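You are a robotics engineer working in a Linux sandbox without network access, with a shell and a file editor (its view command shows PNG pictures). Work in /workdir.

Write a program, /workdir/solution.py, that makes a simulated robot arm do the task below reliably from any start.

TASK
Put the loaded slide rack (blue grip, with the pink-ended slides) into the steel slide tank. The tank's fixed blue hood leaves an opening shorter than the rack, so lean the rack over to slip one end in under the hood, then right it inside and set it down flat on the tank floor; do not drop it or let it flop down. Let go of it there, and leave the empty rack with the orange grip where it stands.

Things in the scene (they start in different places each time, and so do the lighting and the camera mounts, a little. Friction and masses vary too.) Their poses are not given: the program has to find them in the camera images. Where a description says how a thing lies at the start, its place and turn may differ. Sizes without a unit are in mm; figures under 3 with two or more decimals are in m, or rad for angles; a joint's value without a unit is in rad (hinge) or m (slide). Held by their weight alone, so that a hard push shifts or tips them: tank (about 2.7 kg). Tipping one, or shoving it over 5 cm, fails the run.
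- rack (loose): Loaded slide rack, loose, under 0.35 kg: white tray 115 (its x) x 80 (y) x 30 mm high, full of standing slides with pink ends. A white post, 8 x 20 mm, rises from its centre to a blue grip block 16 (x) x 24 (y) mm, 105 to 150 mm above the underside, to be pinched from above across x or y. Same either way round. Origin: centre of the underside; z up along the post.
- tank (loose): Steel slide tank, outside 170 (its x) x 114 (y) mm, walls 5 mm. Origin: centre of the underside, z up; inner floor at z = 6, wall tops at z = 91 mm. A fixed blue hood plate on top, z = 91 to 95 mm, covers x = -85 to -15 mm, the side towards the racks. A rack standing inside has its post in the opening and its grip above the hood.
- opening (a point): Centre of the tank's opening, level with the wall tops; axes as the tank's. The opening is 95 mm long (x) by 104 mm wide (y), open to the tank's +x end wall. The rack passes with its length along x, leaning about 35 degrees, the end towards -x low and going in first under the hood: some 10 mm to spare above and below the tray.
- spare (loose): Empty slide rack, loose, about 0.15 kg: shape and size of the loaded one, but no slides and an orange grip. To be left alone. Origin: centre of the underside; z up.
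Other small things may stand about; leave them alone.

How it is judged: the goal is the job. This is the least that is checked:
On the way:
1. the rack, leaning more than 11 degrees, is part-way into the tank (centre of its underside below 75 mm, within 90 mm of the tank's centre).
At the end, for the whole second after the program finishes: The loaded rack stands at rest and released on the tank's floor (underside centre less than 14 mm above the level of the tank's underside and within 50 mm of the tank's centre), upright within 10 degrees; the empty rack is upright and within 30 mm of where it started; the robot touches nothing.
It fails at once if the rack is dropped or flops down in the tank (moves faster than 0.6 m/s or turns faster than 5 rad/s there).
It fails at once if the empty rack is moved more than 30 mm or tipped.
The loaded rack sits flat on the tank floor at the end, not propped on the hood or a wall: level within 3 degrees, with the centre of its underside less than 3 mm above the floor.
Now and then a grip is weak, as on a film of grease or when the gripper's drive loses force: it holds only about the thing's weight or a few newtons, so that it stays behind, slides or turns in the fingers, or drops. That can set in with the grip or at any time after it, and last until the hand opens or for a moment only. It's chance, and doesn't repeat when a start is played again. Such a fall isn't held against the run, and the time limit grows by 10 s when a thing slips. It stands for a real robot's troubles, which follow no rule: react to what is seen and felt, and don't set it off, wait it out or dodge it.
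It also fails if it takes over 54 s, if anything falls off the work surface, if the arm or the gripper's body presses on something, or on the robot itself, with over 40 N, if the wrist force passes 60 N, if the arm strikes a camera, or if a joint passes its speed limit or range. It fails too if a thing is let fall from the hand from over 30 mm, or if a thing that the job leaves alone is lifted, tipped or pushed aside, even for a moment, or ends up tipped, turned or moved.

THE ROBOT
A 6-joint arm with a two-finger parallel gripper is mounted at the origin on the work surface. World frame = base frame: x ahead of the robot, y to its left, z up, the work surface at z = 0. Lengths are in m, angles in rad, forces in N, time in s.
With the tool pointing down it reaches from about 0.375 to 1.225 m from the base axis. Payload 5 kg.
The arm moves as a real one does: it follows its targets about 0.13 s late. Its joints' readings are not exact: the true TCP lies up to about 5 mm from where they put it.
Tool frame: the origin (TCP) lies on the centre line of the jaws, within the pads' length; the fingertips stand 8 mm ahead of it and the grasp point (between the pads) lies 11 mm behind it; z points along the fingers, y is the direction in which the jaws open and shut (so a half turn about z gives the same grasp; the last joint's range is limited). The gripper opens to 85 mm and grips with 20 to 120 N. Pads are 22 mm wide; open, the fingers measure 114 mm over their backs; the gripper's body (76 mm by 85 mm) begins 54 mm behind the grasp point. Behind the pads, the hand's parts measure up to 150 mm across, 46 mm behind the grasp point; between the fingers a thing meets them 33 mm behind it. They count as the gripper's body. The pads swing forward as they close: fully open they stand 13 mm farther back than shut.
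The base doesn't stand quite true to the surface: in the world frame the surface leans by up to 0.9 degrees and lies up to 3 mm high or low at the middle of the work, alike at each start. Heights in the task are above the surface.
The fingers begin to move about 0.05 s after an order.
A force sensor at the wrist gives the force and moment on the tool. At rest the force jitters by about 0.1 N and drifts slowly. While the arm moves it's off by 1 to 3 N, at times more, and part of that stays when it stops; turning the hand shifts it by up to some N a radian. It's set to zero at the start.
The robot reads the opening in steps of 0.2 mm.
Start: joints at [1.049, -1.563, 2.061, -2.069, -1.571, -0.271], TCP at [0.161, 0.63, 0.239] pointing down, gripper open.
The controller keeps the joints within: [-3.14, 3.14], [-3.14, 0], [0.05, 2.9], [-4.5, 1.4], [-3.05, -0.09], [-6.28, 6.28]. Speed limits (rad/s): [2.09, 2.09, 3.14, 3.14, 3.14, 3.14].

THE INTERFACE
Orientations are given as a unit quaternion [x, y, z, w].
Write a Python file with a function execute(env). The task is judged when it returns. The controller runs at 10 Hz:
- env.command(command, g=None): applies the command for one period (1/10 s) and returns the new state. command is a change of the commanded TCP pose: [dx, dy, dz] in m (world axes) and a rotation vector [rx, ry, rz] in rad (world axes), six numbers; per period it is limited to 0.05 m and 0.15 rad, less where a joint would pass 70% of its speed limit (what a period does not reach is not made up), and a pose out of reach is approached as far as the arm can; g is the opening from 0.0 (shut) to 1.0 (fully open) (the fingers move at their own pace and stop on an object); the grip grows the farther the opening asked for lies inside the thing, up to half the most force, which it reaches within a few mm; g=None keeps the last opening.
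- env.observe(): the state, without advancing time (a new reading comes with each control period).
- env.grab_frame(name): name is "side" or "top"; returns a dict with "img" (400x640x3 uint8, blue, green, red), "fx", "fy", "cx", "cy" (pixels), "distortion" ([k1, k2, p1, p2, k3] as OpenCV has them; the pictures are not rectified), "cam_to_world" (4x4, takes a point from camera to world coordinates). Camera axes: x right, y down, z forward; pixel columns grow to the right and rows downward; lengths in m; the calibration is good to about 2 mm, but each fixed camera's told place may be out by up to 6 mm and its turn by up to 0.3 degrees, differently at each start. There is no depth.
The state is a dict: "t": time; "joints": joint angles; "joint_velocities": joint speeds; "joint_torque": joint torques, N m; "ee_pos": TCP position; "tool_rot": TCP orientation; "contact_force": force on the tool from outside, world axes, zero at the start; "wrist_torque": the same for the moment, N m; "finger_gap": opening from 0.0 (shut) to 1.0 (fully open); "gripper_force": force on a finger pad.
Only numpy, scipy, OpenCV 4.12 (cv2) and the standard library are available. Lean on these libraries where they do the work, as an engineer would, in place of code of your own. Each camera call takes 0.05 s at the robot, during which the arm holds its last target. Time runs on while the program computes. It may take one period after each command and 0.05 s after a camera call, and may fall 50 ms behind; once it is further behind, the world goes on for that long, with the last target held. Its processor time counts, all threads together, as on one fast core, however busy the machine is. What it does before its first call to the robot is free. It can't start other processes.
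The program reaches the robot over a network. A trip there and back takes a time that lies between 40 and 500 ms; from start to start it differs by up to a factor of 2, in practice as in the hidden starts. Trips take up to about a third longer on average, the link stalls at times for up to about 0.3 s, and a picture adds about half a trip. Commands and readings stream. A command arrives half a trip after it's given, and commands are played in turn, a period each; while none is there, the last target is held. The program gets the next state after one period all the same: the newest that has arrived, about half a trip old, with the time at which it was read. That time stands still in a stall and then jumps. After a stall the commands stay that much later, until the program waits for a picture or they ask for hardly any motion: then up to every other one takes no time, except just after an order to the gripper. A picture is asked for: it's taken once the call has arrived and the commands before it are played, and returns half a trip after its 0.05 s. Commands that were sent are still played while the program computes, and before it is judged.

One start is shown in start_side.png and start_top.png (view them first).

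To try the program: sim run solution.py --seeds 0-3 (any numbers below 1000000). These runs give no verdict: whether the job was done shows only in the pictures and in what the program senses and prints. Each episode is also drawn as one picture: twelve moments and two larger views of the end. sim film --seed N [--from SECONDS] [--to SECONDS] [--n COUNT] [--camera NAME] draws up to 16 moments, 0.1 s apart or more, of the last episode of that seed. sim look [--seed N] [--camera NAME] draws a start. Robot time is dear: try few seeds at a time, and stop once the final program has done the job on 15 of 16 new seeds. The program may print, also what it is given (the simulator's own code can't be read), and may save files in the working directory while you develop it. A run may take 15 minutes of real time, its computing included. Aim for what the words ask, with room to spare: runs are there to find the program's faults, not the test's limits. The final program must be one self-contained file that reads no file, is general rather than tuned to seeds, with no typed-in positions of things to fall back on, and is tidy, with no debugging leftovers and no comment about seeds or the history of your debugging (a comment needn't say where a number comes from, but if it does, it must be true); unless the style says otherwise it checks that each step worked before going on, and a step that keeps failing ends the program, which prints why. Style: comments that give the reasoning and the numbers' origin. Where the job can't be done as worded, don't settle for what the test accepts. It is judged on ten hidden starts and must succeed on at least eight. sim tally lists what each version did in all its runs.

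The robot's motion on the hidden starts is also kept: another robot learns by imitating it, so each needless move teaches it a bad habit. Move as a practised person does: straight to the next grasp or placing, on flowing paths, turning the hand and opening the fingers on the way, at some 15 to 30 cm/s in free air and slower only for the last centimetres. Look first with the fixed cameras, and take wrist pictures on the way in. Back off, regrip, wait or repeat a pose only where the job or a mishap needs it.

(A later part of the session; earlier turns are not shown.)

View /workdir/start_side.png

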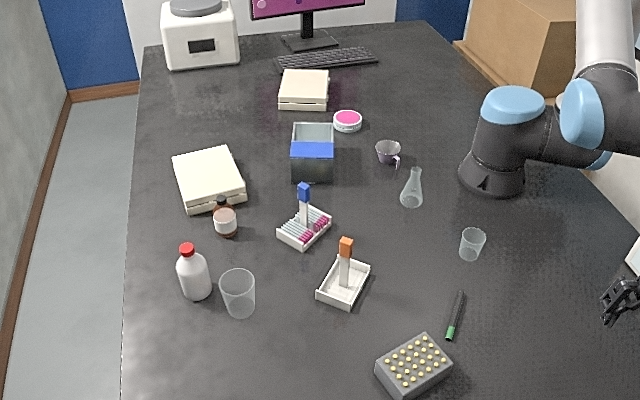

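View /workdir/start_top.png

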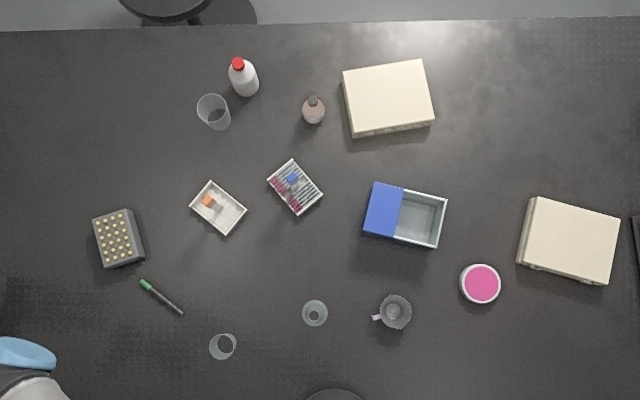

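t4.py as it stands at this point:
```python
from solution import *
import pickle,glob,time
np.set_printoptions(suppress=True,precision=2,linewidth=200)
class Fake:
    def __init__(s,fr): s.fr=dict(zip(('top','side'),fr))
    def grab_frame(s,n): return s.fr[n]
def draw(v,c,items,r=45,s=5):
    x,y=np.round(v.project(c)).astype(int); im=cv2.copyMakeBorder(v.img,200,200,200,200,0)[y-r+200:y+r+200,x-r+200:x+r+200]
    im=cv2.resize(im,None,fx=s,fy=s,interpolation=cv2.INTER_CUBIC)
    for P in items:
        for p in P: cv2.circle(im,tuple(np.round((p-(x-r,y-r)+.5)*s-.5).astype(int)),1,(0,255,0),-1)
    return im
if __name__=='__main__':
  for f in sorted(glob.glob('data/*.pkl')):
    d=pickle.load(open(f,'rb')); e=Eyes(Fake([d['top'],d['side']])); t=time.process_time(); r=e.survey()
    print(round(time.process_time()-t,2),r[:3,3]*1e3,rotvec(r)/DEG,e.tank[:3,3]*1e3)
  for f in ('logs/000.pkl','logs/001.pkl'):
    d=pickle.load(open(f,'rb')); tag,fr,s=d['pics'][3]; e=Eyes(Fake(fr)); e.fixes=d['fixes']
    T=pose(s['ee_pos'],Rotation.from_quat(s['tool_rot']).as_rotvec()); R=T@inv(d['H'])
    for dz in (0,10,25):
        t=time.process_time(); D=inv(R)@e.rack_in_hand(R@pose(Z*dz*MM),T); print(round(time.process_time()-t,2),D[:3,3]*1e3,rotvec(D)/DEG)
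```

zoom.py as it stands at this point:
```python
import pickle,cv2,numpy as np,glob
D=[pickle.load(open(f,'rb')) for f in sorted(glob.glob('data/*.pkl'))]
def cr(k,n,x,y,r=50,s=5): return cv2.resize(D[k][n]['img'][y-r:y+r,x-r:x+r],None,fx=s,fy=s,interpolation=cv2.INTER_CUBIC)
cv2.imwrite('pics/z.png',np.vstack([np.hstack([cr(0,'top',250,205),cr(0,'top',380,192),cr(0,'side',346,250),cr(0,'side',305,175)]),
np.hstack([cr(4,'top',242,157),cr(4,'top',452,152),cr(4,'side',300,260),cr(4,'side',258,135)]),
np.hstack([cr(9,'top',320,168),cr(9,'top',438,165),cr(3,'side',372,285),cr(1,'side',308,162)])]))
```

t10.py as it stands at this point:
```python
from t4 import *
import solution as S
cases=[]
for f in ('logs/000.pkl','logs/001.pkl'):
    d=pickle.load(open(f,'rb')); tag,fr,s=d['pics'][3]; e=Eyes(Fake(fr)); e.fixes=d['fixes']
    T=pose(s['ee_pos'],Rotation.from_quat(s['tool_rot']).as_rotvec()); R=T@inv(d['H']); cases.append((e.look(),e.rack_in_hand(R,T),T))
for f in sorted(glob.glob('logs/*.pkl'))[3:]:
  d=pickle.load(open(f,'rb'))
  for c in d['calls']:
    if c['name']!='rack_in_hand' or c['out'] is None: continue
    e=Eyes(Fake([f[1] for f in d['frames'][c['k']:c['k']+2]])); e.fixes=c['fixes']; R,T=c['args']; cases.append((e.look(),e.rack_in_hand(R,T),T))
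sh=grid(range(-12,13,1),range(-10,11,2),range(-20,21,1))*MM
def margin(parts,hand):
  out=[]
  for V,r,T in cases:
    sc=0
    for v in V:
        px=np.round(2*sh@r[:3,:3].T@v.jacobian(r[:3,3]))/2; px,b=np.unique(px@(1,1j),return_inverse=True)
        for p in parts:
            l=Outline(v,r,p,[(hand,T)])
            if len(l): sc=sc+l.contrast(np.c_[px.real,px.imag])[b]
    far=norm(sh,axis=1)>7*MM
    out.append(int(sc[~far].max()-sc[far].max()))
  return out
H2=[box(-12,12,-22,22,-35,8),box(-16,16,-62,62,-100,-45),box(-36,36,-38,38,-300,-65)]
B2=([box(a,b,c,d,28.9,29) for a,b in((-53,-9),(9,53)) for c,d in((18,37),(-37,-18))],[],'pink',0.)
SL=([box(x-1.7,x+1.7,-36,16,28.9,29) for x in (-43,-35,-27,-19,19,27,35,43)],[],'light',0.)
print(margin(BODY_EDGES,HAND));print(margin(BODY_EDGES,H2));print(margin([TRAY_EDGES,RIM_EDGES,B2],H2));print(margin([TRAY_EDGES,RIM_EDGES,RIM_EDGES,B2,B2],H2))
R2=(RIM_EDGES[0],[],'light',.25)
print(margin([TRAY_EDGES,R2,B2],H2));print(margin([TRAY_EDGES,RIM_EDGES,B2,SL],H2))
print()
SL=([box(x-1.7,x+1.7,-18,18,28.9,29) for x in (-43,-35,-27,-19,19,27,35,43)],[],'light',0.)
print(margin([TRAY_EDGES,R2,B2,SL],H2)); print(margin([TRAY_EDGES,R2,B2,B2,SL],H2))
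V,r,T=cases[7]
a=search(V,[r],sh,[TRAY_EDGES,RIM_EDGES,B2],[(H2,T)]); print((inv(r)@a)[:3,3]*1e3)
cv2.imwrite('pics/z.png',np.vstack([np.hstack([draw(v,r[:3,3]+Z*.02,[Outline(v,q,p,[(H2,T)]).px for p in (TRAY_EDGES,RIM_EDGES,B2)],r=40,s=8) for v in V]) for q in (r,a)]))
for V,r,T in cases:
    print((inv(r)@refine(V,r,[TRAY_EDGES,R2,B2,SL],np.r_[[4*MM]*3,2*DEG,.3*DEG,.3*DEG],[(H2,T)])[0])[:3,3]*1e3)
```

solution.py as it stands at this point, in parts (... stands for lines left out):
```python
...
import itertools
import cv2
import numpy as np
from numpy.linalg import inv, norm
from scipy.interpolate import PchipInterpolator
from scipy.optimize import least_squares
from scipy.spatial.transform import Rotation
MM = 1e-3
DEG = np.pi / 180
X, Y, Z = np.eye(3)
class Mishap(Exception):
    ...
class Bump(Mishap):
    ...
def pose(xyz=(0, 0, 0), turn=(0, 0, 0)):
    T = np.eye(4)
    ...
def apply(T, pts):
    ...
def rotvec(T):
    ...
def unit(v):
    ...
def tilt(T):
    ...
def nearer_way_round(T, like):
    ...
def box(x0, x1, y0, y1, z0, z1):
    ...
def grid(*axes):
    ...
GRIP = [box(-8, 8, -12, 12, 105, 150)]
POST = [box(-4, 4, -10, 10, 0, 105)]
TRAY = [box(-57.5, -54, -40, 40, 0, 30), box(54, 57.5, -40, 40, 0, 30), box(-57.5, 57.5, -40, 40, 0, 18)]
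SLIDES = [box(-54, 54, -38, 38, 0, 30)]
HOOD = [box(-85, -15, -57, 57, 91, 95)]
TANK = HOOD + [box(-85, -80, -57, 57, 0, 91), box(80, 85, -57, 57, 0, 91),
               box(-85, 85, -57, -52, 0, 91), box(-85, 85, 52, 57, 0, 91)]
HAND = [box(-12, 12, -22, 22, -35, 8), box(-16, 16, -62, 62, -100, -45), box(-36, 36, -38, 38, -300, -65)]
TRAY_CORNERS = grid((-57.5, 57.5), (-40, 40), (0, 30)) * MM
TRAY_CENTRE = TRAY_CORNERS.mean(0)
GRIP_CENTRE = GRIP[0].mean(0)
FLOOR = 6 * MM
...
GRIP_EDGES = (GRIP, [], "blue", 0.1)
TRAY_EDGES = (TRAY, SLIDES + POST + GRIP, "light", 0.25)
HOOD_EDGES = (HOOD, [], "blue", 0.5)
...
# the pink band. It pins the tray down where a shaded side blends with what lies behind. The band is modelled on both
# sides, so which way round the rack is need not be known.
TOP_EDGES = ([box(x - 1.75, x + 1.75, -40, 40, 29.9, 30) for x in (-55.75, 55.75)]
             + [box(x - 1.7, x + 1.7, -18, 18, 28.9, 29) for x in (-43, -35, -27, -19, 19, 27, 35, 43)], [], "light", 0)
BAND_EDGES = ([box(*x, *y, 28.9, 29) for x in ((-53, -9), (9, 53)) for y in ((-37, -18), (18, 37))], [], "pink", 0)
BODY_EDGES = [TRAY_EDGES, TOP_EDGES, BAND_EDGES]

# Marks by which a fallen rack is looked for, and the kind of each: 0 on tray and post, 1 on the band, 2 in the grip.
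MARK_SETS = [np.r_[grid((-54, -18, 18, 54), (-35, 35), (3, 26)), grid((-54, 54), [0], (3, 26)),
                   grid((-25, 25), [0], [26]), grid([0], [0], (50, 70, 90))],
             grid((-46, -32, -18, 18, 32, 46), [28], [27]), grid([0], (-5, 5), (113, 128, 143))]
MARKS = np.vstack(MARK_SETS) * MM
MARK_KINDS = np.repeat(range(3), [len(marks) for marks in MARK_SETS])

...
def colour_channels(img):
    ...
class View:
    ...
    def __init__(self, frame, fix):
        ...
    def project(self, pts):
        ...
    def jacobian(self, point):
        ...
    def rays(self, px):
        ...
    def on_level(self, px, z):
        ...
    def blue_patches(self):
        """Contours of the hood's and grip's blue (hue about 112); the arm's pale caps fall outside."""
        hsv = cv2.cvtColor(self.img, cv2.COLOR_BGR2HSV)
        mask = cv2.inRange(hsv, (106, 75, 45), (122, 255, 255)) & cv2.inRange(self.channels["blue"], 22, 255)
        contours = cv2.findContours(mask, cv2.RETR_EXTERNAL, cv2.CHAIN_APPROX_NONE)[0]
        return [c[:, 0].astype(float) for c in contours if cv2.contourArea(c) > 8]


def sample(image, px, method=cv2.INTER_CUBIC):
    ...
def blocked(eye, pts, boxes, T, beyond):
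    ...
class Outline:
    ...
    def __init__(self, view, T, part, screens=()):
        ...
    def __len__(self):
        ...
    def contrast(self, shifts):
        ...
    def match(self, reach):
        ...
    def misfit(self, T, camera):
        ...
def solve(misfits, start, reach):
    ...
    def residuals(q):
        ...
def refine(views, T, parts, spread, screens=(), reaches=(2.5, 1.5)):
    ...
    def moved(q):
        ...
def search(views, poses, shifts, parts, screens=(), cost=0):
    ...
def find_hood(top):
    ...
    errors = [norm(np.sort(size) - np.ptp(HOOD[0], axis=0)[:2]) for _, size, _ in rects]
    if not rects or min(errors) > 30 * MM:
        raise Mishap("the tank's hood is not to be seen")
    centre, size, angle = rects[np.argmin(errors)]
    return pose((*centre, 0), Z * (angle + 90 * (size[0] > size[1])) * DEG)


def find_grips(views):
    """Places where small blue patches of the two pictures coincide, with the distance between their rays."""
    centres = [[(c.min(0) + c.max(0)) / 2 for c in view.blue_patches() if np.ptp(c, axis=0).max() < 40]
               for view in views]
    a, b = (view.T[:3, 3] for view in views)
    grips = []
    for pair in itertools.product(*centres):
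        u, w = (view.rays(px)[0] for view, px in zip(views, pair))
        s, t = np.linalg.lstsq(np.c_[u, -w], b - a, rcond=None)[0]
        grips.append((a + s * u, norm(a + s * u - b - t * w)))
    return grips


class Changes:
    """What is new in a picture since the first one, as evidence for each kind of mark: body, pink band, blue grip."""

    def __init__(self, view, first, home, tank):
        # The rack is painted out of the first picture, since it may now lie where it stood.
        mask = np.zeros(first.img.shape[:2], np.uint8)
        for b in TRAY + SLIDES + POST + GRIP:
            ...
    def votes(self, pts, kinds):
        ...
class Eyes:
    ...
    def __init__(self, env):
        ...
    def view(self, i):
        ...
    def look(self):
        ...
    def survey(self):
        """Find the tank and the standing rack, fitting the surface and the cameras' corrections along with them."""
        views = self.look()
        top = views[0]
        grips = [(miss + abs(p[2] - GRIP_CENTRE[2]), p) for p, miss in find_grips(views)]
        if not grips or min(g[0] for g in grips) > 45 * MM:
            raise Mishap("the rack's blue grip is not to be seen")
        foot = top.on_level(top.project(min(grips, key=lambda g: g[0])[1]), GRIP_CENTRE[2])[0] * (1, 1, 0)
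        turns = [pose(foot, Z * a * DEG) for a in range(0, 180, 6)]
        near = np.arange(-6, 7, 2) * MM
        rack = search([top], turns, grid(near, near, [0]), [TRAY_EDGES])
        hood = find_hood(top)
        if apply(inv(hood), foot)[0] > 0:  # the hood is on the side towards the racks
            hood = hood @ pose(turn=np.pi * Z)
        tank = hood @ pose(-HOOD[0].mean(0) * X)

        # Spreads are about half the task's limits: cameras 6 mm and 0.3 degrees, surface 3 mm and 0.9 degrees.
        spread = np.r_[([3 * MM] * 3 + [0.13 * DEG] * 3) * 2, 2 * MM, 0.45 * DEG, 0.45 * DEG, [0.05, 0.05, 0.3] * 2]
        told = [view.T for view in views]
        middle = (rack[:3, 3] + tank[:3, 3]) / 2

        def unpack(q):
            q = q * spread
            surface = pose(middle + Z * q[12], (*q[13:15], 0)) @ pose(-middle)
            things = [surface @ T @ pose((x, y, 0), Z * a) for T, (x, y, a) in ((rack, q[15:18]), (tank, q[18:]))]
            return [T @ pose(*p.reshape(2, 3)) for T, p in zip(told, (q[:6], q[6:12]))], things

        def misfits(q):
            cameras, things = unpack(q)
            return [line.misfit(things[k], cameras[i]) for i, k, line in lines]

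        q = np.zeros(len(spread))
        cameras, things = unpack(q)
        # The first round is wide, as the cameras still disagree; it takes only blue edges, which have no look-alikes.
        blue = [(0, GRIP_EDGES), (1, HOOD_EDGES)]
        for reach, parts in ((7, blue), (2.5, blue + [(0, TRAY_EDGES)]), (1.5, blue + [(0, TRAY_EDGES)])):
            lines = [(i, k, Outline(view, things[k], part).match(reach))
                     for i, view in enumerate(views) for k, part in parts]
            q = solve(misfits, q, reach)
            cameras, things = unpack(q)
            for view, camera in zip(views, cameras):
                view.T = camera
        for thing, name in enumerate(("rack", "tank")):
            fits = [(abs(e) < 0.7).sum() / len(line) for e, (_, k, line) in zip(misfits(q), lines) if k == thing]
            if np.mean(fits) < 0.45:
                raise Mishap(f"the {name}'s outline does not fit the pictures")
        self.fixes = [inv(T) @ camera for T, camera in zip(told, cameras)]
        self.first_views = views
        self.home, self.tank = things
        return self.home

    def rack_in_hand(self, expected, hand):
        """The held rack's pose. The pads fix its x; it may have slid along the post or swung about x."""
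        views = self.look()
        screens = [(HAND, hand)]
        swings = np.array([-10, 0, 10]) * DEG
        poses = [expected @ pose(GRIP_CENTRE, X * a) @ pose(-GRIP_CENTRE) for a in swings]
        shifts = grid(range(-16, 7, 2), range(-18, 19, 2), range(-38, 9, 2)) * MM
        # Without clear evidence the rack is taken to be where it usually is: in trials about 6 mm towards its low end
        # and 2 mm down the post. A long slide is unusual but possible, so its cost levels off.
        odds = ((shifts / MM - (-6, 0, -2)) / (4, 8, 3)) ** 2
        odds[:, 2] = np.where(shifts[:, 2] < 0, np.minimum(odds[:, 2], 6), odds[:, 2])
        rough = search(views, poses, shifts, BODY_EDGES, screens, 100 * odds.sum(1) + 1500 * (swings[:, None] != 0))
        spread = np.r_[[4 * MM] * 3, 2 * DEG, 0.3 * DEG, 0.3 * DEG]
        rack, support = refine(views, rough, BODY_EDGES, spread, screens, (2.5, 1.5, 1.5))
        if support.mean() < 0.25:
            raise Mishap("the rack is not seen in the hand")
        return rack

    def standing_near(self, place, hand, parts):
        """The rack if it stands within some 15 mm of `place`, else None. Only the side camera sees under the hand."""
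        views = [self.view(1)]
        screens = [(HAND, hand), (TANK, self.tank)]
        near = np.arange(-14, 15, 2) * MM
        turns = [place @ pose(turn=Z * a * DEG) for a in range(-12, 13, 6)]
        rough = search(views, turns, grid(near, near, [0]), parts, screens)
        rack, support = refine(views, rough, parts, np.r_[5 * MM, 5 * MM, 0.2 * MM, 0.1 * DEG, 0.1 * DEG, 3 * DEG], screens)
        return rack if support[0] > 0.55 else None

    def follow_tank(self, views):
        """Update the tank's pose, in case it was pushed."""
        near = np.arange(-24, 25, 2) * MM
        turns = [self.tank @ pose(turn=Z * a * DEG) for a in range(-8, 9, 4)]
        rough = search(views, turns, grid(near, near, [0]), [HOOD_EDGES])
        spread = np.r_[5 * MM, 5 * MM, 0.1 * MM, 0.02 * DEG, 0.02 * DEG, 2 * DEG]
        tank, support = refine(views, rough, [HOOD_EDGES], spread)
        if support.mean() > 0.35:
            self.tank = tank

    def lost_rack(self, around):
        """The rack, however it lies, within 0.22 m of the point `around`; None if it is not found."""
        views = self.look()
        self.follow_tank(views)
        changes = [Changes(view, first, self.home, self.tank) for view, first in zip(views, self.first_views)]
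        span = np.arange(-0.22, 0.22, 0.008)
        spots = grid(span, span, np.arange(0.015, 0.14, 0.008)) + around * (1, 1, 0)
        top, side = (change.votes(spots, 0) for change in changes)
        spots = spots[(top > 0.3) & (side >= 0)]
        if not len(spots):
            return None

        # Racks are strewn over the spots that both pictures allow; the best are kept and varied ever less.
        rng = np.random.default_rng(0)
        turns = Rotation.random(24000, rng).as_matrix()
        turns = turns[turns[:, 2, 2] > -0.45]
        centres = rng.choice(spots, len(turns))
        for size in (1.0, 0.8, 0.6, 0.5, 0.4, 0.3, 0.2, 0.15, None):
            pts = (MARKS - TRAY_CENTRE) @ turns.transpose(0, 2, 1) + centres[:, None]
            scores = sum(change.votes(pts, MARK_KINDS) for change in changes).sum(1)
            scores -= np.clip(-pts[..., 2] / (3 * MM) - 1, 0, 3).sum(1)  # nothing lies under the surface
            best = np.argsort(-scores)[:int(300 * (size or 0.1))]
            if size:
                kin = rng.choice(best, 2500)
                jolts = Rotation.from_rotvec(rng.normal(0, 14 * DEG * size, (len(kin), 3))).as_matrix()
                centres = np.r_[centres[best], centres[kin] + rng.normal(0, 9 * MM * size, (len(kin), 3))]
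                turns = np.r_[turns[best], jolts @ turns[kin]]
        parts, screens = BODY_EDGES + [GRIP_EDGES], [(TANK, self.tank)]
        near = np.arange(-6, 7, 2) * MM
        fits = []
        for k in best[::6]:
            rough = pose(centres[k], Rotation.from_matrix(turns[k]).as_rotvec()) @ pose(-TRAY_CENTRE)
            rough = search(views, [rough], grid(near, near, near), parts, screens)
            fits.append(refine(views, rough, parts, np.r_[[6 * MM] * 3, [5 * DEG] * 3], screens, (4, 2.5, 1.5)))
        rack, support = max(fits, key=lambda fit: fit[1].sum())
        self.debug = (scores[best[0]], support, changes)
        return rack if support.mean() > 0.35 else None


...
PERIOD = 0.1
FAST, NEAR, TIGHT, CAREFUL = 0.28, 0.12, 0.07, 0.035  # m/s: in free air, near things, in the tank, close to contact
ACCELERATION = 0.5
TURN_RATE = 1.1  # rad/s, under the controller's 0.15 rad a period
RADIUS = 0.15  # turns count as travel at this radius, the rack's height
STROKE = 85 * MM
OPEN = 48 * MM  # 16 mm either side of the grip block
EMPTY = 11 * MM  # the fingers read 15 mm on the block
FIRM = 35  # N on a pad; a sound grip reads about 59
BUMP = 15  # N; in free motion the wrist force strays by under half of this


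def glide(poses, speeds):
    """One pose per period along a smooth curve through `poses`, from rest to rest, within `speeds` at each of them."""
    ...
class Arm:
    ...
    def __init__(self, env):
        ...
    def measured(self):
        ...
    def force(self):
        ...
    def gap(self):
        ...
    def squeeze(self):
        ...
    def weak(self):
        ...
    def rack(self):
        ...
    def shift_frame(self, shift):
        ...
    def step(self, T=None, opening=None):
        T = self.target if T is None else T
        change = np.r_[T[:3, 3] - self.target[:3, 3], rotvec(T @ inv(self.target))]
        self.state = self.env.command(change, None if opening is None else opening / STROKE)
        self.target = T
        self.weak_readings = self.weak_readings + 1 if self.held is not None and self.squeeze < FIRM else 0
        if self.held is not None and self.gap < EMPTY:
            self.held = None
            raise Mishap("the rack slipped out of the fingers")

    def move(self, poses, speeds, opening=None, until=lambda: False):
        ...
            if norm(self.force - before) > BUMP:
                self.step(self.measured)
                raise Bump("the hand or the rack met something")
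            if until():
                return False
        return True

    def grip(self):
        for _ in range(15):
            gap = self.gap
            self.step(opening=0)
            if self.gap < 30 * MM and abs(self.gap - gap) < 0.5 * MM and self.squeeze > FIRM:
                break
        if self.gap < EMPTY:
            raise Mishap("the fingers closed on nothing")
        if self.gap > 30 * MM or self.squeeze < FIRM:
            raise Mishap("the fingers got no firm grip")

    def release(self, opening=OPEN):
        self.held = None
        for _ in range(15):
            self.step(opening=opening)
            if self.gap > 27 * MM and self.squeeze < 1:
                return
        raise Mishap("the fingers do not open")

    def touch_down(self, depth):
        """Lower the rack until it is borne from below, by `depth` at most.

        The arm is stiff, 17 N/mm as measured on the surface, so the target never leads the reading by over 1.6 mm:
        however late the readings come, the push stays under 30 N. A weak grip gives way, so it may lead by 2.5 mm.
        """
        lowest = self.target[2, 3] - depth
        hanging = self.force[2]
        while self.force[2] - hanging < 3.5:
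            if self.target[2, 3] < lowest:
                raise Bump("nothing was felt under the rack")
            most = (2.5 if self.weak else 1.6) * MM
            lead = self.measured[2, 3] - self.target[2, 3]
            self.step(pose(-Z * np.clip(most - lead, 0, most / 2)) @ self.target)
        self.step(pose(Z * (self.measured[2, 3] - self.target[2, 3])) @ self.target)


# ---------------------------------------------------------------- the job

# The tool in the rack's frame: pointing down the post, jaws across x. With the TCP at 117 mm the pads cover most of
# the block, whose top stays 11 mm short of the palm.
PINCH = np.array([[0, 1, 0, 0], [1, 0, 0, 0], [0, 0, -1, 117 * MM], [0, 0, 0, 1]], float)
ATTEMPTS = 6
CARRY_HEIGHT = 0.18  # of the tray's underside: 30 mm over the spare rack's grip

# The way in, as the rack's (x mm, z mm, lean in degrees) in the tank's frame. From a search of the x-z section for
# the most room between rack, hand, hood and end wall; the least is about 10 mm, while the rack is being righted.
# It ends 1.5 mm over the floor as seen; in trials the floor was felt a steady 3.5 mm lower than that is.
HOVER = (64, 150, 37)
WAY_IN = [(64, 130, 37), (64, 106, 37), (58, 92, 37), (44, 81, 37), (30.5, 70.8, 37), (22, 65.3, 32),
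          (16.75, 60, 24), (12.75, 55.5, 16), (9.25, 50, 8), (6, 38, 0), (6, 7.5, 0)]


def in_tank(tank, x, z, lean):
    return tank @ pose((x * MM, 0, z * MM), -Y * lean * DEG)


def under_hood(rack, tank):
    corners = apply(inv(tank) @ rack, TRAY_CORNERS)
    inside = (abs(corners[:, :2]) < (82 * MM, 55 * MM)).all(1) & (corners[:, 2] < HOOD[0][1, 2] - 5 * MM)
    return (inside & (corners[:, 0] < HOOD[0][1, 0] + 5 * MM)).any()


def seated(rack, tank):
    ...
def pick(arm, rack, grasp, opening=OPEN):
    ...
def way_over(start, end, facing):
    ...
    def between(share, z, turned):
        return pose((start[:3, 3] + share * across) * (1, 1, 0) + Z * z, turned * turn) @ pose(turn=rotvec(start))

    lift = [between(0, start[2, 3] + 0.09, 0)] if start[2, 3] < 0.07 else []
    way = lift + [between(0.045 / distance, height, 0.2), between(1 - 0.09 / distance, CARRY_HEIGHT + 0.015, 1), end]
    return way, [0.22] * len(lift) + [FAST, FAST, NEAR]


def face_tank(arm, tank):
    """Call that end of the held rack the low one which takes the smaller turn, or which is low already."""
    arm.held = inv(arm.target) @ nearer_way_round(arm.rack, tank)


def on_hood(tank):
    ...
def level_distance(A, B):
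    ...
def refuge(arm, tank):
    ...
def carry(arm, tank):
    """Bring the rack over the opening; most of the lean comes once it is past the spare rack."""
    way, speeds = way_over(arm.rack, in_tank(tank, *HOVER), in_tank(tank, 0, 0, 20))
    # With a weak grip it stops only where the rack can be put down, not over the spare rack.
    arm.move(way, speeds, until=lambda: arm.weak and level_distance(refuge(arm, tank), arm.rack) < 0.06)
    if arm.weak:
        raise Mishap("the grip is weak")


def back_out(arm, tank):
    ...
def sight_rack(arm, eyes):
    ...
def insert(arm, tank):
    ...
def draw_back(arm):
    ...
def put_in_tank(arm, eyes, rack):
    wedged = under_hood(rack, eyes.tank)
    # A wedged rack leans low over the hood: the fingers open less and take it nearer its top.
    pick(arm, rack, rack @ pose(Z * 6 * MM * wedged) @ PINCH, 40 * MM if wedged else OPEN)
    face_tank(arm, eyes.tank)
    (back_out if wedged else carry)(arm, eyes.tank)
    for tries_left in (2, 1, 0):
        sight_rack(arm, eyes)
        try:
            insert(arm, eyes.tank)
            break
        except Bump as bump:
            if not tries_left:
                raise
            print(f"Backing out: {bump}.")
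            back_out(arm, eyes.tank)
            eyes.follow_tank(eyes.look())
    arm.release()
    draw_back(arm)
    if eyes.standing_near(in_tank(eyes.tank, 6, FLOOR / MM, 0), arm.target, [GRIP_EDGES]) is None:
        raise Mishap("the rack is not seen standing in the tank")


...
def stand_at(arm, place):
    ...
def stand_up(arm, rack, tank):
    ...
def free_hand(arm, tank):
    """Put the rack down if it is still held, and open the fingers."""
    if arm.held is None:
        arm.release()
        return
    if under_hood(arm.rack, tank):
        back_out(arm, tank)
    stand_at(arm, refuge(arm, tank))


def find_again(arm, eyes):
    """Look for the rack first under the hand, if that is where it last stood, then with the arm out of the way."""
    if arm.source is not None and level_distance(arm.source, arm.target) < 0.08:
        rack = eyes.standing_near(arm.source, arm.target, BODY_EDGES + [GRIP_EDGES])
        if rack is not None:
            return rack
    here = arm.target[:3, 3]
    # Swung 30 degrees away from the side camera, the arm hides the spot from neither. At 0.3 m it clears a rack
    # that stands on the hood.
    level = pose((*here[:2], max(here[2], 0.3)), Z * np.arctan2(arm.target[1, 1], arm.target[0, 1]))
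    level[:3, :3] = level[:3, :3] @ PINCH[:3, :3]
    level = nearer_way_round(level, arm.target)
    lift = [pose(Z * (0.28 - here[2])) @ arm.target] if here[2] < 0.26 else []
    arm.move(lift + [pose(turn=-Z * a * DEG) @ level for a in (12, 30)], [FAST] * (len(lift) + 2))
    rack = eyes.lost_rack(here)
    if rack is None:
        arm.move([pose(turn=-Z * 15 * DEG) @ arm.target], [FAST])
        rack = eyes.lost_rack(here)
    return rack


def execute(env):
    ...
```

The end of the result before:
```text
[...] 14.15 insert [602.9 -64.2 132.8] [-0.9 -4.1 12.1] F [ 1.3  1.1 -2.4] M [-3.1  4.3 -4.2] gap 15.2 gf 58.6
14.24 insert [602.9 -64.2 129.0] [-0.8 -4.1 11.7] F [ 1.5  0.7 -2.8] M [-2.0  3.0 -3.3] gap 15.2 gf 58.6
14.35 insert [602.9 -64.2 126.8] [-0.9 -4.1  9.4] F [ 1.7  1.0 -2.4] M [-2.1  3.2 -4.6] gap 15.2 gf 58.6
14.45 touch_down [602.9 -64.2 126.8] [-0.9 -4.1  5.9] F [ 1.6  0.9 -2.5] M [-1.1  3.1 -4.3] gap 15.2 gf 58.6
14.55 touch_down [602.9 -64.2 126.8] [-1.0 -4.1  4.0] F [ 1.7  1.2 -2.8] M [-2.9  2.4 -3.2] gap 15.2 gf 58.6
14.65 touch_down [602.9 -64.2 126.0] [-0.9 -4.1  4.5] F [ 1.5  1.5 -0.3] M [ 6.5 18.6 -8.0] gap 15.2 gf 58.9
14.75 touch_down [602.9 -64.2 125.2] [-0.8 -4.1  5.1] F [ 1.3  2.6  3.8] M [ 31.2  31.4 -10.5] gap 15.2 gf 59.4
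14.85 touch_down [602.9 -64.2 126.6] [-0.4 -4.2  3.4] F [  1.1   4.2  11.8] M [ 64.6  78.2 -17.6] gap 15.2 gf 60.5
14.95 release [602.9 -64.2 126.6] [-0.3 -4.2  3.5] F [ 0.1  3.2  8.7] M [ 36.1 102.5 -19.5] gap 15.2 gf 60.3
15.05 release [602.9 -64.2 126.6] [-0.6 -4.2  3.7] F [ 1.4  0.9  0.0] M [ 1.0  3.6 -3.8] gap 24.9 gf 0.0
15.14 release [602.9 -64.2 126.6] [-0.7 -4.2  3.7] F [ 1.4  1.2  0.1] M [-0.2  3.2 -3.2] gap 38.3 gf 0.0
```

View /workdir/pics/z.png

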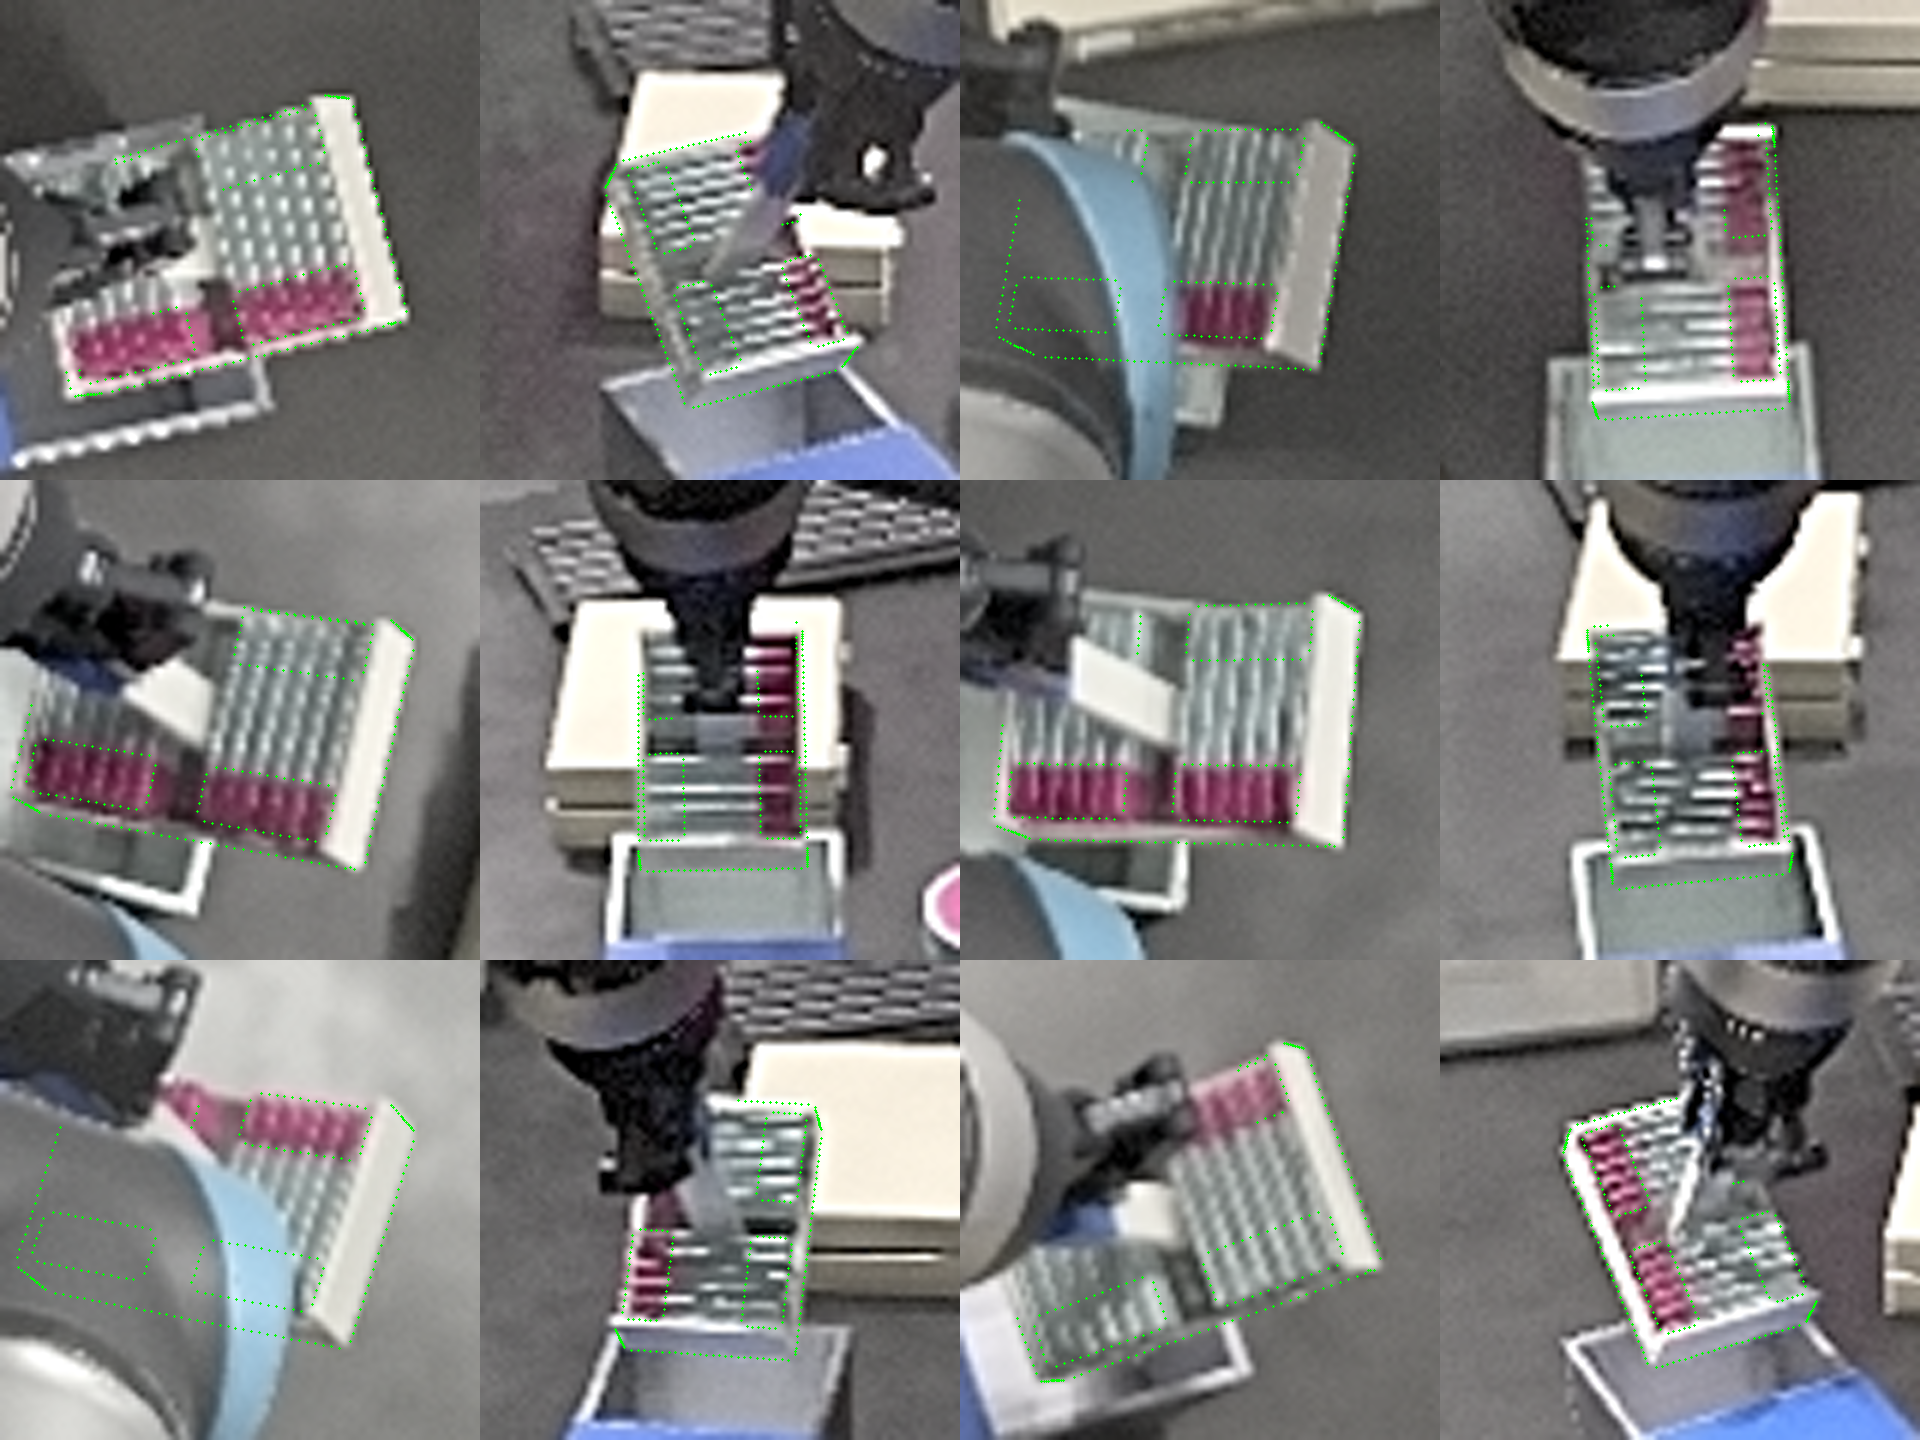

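```bash
cd /workdir; python3 - <<'E'
s=open('solution.py').read()
def rep(a,b):
    global s
    assert s.count(a)==1,(s.count(a),a)
    s=s.replace(a,b)
def between(a,b,new):
    global s
    i=s.index(a); j=s.index(b,i); s=s[:i]+new+s[j:]
between("def find_grips","class Changes",'''def find_rack(top):
    """Pose of the standing rack: under that small blue patch of the top picture about which a tray fits best."""
    near = np.arange(-6, 7, 2) * MM
    fits = []
    for patch in top.blue_patches():
        if np.ptp(patch, axis=0).max() < 35:
            foot = top.on_level((patch.min(0) + patch.max(0)) / 2, GRIP_CENTRE[2])[0] * (1, 1, 0)
            turns = [pose(foot, Z * a * DEG) for a in range(0, 180, 6)]
            rough = search([top], turns, grid(near, near, [0]), [TRAY_EDGES])
            fits.append(refine([top], rough, BODY_EDGES, STANDING, reaches=[2]))
    if not fits:
        raise Mishap("the rack's blue grip is not to be seen")
    return max(fits, key=lambda fit: fit[1][0])[0]


''')
between("        top = views[0]\n","        if apply(inv(hood)",'''        rack, hood = find_rack(views[0]), find_hood(views[0])
''')
rep("apply(inv(hood), foot)[0]","(inv(hood) @ rack)[0, 3]")
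rep("((7, blue)","((8, blue)")
rep("np.mean(fits) < 0.45","np.mean(fits) < 0.35")
rep("(106, 75, 45)","(106, 70, 45)")
rep("if support.mean() < 0.25:","if support.max() < 0.3:")
rep("# Marks by which",'''# How far a thing that stands on a known level may shift and turn in a fit.
STANDING = np.r_[5 * MM, 5 * MM, 0.1 * MM, 0.02 * DEG, 0.02 * DEG, 3 * DEG]

# Marks by which''')
rep("rack, support = refine(views, rough, parts, np.r_[5 * MM, 5 * MM, 0.2 * MM, 0.1 * DEG, 0.1 * DEG, 3 * DEG], screens)","rack, support = refine(views, rough, parts, STANDING, screens)")
rep('''        spread = np.r_[5 * MM, 5 * MM, 0.1 * MM, 0.02 * DEG, 0.02 * DEG, 2 * DEG]
        tank, support = refine(views, rough, [HOOD_EDGES], spread)''',"        tank, support = refine(views, rough, [HOOD_EDGES], STANDING)")
rep("near = np.arange(-14, 15, 2) * MM","near = np.arange(-18, 19, 2) * MM")
rep("within some 15 mm of","within some 20 mm of")
rep("within 0.22 m of","within 0.28 m of"); rep("np.arange(-0.22, 0.22, 0.008)","np.arange(-0.28, 0.28, 0.008)")
rep("        self.debug = (scores[best[0]], support, changes)\n","")
rep("return rack if support.mean() > 0.35 else None","return rack if support.mean() > 0.28 else None")
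rep("arm.target, BODY_EDGES + [GRIP_EDGES])","arm.target, [TRAY_EDGES, TOP_EDGES, GRIP_EDGES])")
rep("return rack if support[0] > 0.55 else None","return rack if support[0] > 0.5 else None")

rep('''        self.state = self.env.command(change, None if opening is None else opening / STROKE)
        self.target = T
        self.weak_readings = self.weak_readings + 1 if self.held is not None and self.squeeze < FIRM else 0
''','''        last_time = self.state["t"]
        self.state = self.env.command(change, None if opening is None else opening / STROKE)
        self.target = T
        fresh = self.state["t"] > last_time  # while the link stalls, the same reading comes again
        self.weak_readings = self.weak_readings + fresh if self.gap < SHUT and self.squeeze < FIRM else 0
''')
between("    def grip(self)","    def release",'''    def grip(self):
        for _ in range(20):
            self.step(opening=0)
            if self.gap < EMPTY:
                raise Mishap("the fingers closed on nothing")
            if self.gap < SHUT and self.squeeze > FIRM:
                return
            if self.weak_readings > 3:  # one or two come before the fingers have arrived
                break
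        raise Mishap("the fingers got no firm grip")

''')
rep("    def release(self, opening=OPEN):","    def release(self):")
rep('''            self.step(opening=opening)
            if self.gap > 27 * MM and self.squeeze < 1:''','''            self.step(opening=OPEN)
            if self.gap > SHUT and self.squeeze < 1:''')
rep("EMPTY = 11 * MM  # the fingers read 15 mm on the block","EMPTY, SHUT = 11 * MM, 27 * MM  # between these the fingers are on the block: 16 mm across x, 24 mm across y")
between("        The arm is stiff","        lowest =",'''        The arm is stiff, 17 N/mm as measured against the surface, so the target never leads the reading by over
        2 mm: however late the readings come, the push stays under about 35 N.
        """
''')
rep('''            most = (2.5 if self.weak else 1.6) * MM
''','')
rep("np.clip(most - lead, 0, most / 2)","np.clip(2 * MM - lead, 0, MM)")
rep("# It ends 1.5 mm over the floor as seen; in trials the floor was felt a steady 3.5 mm lower than that is.",
    "# It ends 4 mm over the floor as seen; in trials the floor was felt between 3.5 mm lower and 1.5 mm higher than seen.")
rep("(6, 7.5, 0)]","(6, 10, 0)]")
between("def under_hood","def pick",'''def dips_in(rack, tank, up_to=85 * MM):
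    """Whether a corner of the tray is inside the tank, at an x under `up_to`."""
    x, y, z = apply(inv(tank) @ rack, TRAY_CORNERS).T
    return ((x > -85 * MM) & (x < up_to) & (abs(y) < 57 * MM) & (z < 90 * MM)).any()


def seated(rack, tank):
    """Whether the rack stands on the tank's floor.

    Deep in the tank its lean is seen only to some 4 degrees. But so nearly upright, only the hood's edge could prop
    it, by the post, and that takes x under -11 mm.
    """
    local = inv(tank) @ rack
    x, y, z = local[:3, 3]
    return -9 * MM < x < 30 * MM and abs(y) < 20 * MM and abs(z - FLOOR) < 8 * MM and tilt(local) < 9 * DEG


''')
between("    wedged = under_hood","    face_tank(arm",'''    under_hood = dips_in(rack, eyes.tank, up_to=-10 * MM)
    # A rack wedged in the opening leans low over the hood: the fingers open less and take it nearer its top.
    if tilt(rack) > 30 * DEG:
        pick(arm, rack, rack @ pose(Z * 6 * MM) @ PINCH, 40 * MM)
    else:
        pick(arm, rack, rack @ PINCH)
''')
rep("(back_out if wedged else carry)","(back_out if under_hood else carry)")
rep("    if under_hood(arm.rack, tank):","    if dips_in(arm.rack, tank):")
rep('''    for tries_left in (2, 1, 0):
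''','''    for tries_left in (2, 1, 0):
        if arm.weak:
            raise Mishap("the grip is weak")
''')
rep('''    arm.move(way, speeds, until=lambda: arm.weak and level_distance(refuge(arm, tank), arm.rack) < 0.06)
    if arm.weak:
        raise Mishap("the grip is weak")
''','''    arm.move(way, speeds, until=lambda: arm.weak and level_distance(refuge(arm, tank), arm.rack) < 0.06)
''')
open('solution.py','w').write(s)
E
cp solution.py program.py; awk 'length>120' solution.py
cat > t14.py <<'E'
from t4 import *
import solution as S
orig=S.refine; last=[]
def r2(*a,**k):
    o=orig(*a,**k); last.append(o[1]); return o
S.refine=r2
for f in sorted(glob.glob('data/*.pkl'))+sorted(glob.glob('logs/*.pkl'))[3:]:
    d=pickle.load(open(f,'rb')); fr=[d['top'],d['side']] if 'top' in d else [x[1] for x in d['frames'][:2]]
    e=Eyes(Fake(fr)); t=time.process_time(); last.clear(); r=e.survey(); print(f,round(time.process_time()-t,2),r[:3,3]*1e3,e.tank[:3,3]*1e3,last)
    for c in d.get('calls',[]):
        e.tank=c['tank']; last.clear()
        if c['name']=='standing_near' and len(c['args'][2])>1:
            e.env=Fake([None,d['frames'][c['k']][1]]); o=e.standing_near(*c['args'][:2],[TRAY_EDGES,TOP_EDGES,GRIP_EDGES]); 
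            e.standing_near(pose((.035,0,0))@c['args'][0],c['args'][1],[TRAY_EDGES,TOP_EDGES,GRIP_EDGES]);e.standing_near(pose((0,.035,0))@c['args'][0],c['args'][1],[TRAY_EDGES,TOP_EDGES,GRIP_EDGES])
            print('   near',last,None if o is None else (inv(e.tank)@o)[:3,3]*1e3)
        if c['name']=='lost_rack':
            e.env=Fake([x[1] for x in d['frames'][c['k']:c['k']+2]]); t=time.process_time(); o=e.lost_rack(*c['args'])
            print('   lost',round(time.process_time()-t,1),last[1:],None if o is None else ((inv(e.tank)@o)[:3,3]*1e3,round(tilt(o)/DEG,1),seated(o,e.tank)))
E
OMP_NUM_THREADS=1 python3 t14.py
```

```text
data/000.pkl 0.3 [498.19 186.31   2.54] [ 522.82 -109.76    2.33] [array([0.43])]
data/001.pkl 0.32 [443.56 198.17   0.42] [ 481.5  -163.96    2.7 ] [array([0.51])]
data/002.pkl 0.33 [457.74 214.1    1.48] [ 515.98 -131.81    1.39] [array([0.48])]
data/003.pkl 0.29 [484.02 304.7   -0.15] [ 581.26 -206.34    2.14] [array([0.53])]
data/004.pkl 0.28 [593.53 208.54   0.57] [ 605.16 -285.72    2.61] [array([0.42])]
data/005.pkl 0.25 [491.69 -47.65   2.65] [ 554.53 -245.41    2.57] [array([0.6])]
data/006.pkl 0.3 [662.01  56.36   0.47] [ 449.23 -296.91    3.86] [array([0.47])]
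data/007.pkl 0.29 [484.8  193.06   0.27] [ 441.87 -280.82    3.36] [array([0.48])]
data/008.pkl 0.29 [596.07 148.96   0.56] [ 483.63 -215.7     4.41] [array([0.58])]
data/009.pkl 0.31 [601.24  40.73   0.49] [ 603.99 -229.22   -0.75] [array([0.56])]
data/010.pkl 0.32 [584.47 257.71  -0.36] [ 589.42 -277.29    0.92] [array([0.49])]
data/011.pkl 0.27 [473.57 204.03   1.73] [ 509.04 -209.51    3.52] [array([0.45])]
logs/003.pkl 0.35 [457.74 214.1    1.48] [ 515.98 -131.81    1.39] [array([0.48])]
logs/004.pkl 0.28 [491.69 -47.65   2.65] [ 554.53 -245.41    2.57] [array([0.6])]
logs/005.pkl 0.28 [484.02 304.7   -0.15] [ 581.26 -206.34    2.14] [array([0.53])]
logs/006.pkl 0.29 [593.53 208.54   0.57] [ 605.16 -285.72    2.61] [array([0.42])]
logs/007.pkl 0.32 [484.8  193.06   0.27] [ 441.87 -280.82    3.36] [array([0.48])]
logs/008.pkl 0.31 [662.01  56.36   0.47] [ 449.23 -296.91    3.86] [array([0.47])]
logs/009.pkl 0.35 [601.24  40.73   0.49] [ 603.99 -229.22   -0.75] [array([0.56])]
logs/010.pkl 0.36 [596.07 148.96   0.56] [ 483.63 -215.7     4.41] [array([0.58])]
logs/011.pkl 0.29 [593.53 208.54   0.57] [ 605.16 -285.72    2.61] [array([0.42])]
   lost 3.5 [array([0.5, 0.4]), array([0.53, 0.41]), array([0.5, 0.4]), array([0.48, 0.41]), array([0.49, 0.41])] (array([-218.4 ,   52.75,   -2.11]), np.float64(1.5), np.False_)
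logs/012.pkl 0.31 [644.06 304.16   3.27] [599.79 -57.21   2.32] [array([0.41])]
   near [array([0.73]), array([0.26]), array([0.55])] [-365.16  -29.18    0.  ]
logs/013.pkl 0.3 [491.36 338.45   0.93] [ 486.87 -225.34    4.46] [array([0.63])]
   lost 4.6 [array([0.41, 0.38]), array([0.41, 0.37]), array([0.4 , 0.39]), array([0.4 , 0.33]), array([0.4 , 0.31])] (array([53.43, -3.13, 58.31]), np.float64(58.0), np.False_)
logs/014.pkl 0.28 [460.43 264.96   1.23] [ 514.1  -152.8     3.72] [array([0.49])]
logs/015.pkl 0.31 [529.27 149.31   1.26] [ 577.2  -235.4     2.63] [array([0.5])]
   lost 4.6 [array([0.45, 0.51]), array([0.45, 0.51]), array([0.46, 0.51]), array([0.46, 0.5 ]), array([0.46, 0.51])] (array([56.88,  0.52, 54.27]), np.float64(57.7), np.False_)
   near [array([0.59]), array([0.38]), array([0.27])] [-50.76  -0.16  95.  ]
   lost 4.7 [array([0.49, 0.49]), array([0.48, 0.5 ]), array([0.49, 0.5 ]), array([0.48, 0.5 ]), array([0.48, 0.5 ])] (array([-47.17,   0.83,  92.47]), np.float64(0.4), np.False_)
logs/016.pkl 0.31 [626.74  79.65   2.09] [ 630.67 -292.27    3.71] [array([0.56])]
   lost 3.8 [array([0.05, 0.13]), array([0.06, 0.13]), array([0.09, 0.12]), array([0.06, 0.13]), array([0.08, 0.12])] None
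   lost 3.4 [array([0.27, 0.24]), array([0.09, 0.12]), array([0.09, 0.11]), array([0.08, 0.12]), array([0.07, 0.11])] None
   near [array([0.57]), array([0.58]), array([0.33])] [-43.19  11.54  95.  ]
   lost 5.1 [array([0.54, 0.59]), array([0.56, 0.57]), array([0.54, 0.58]), array([0.56, 0.59]), array([0.53, 0.59])] (array([-40.59,  10.57,  94.83]), np.float64(1.3), np.False_)
logs/017.pkl 0.38 [482.97  47.96   3.54] [ 534.98 -150.27    3.87] [array([0.58])]
   lost 4.9 [array([0.51, 0.8 ]), array([0.51, 0.79]), array([0.4 , 0.96]), array([0.51, 0.86]), array([0.49, 0.84])] (array([-2.41, -9.47,  6.67]), np.float64(4.1), np.True_)
```

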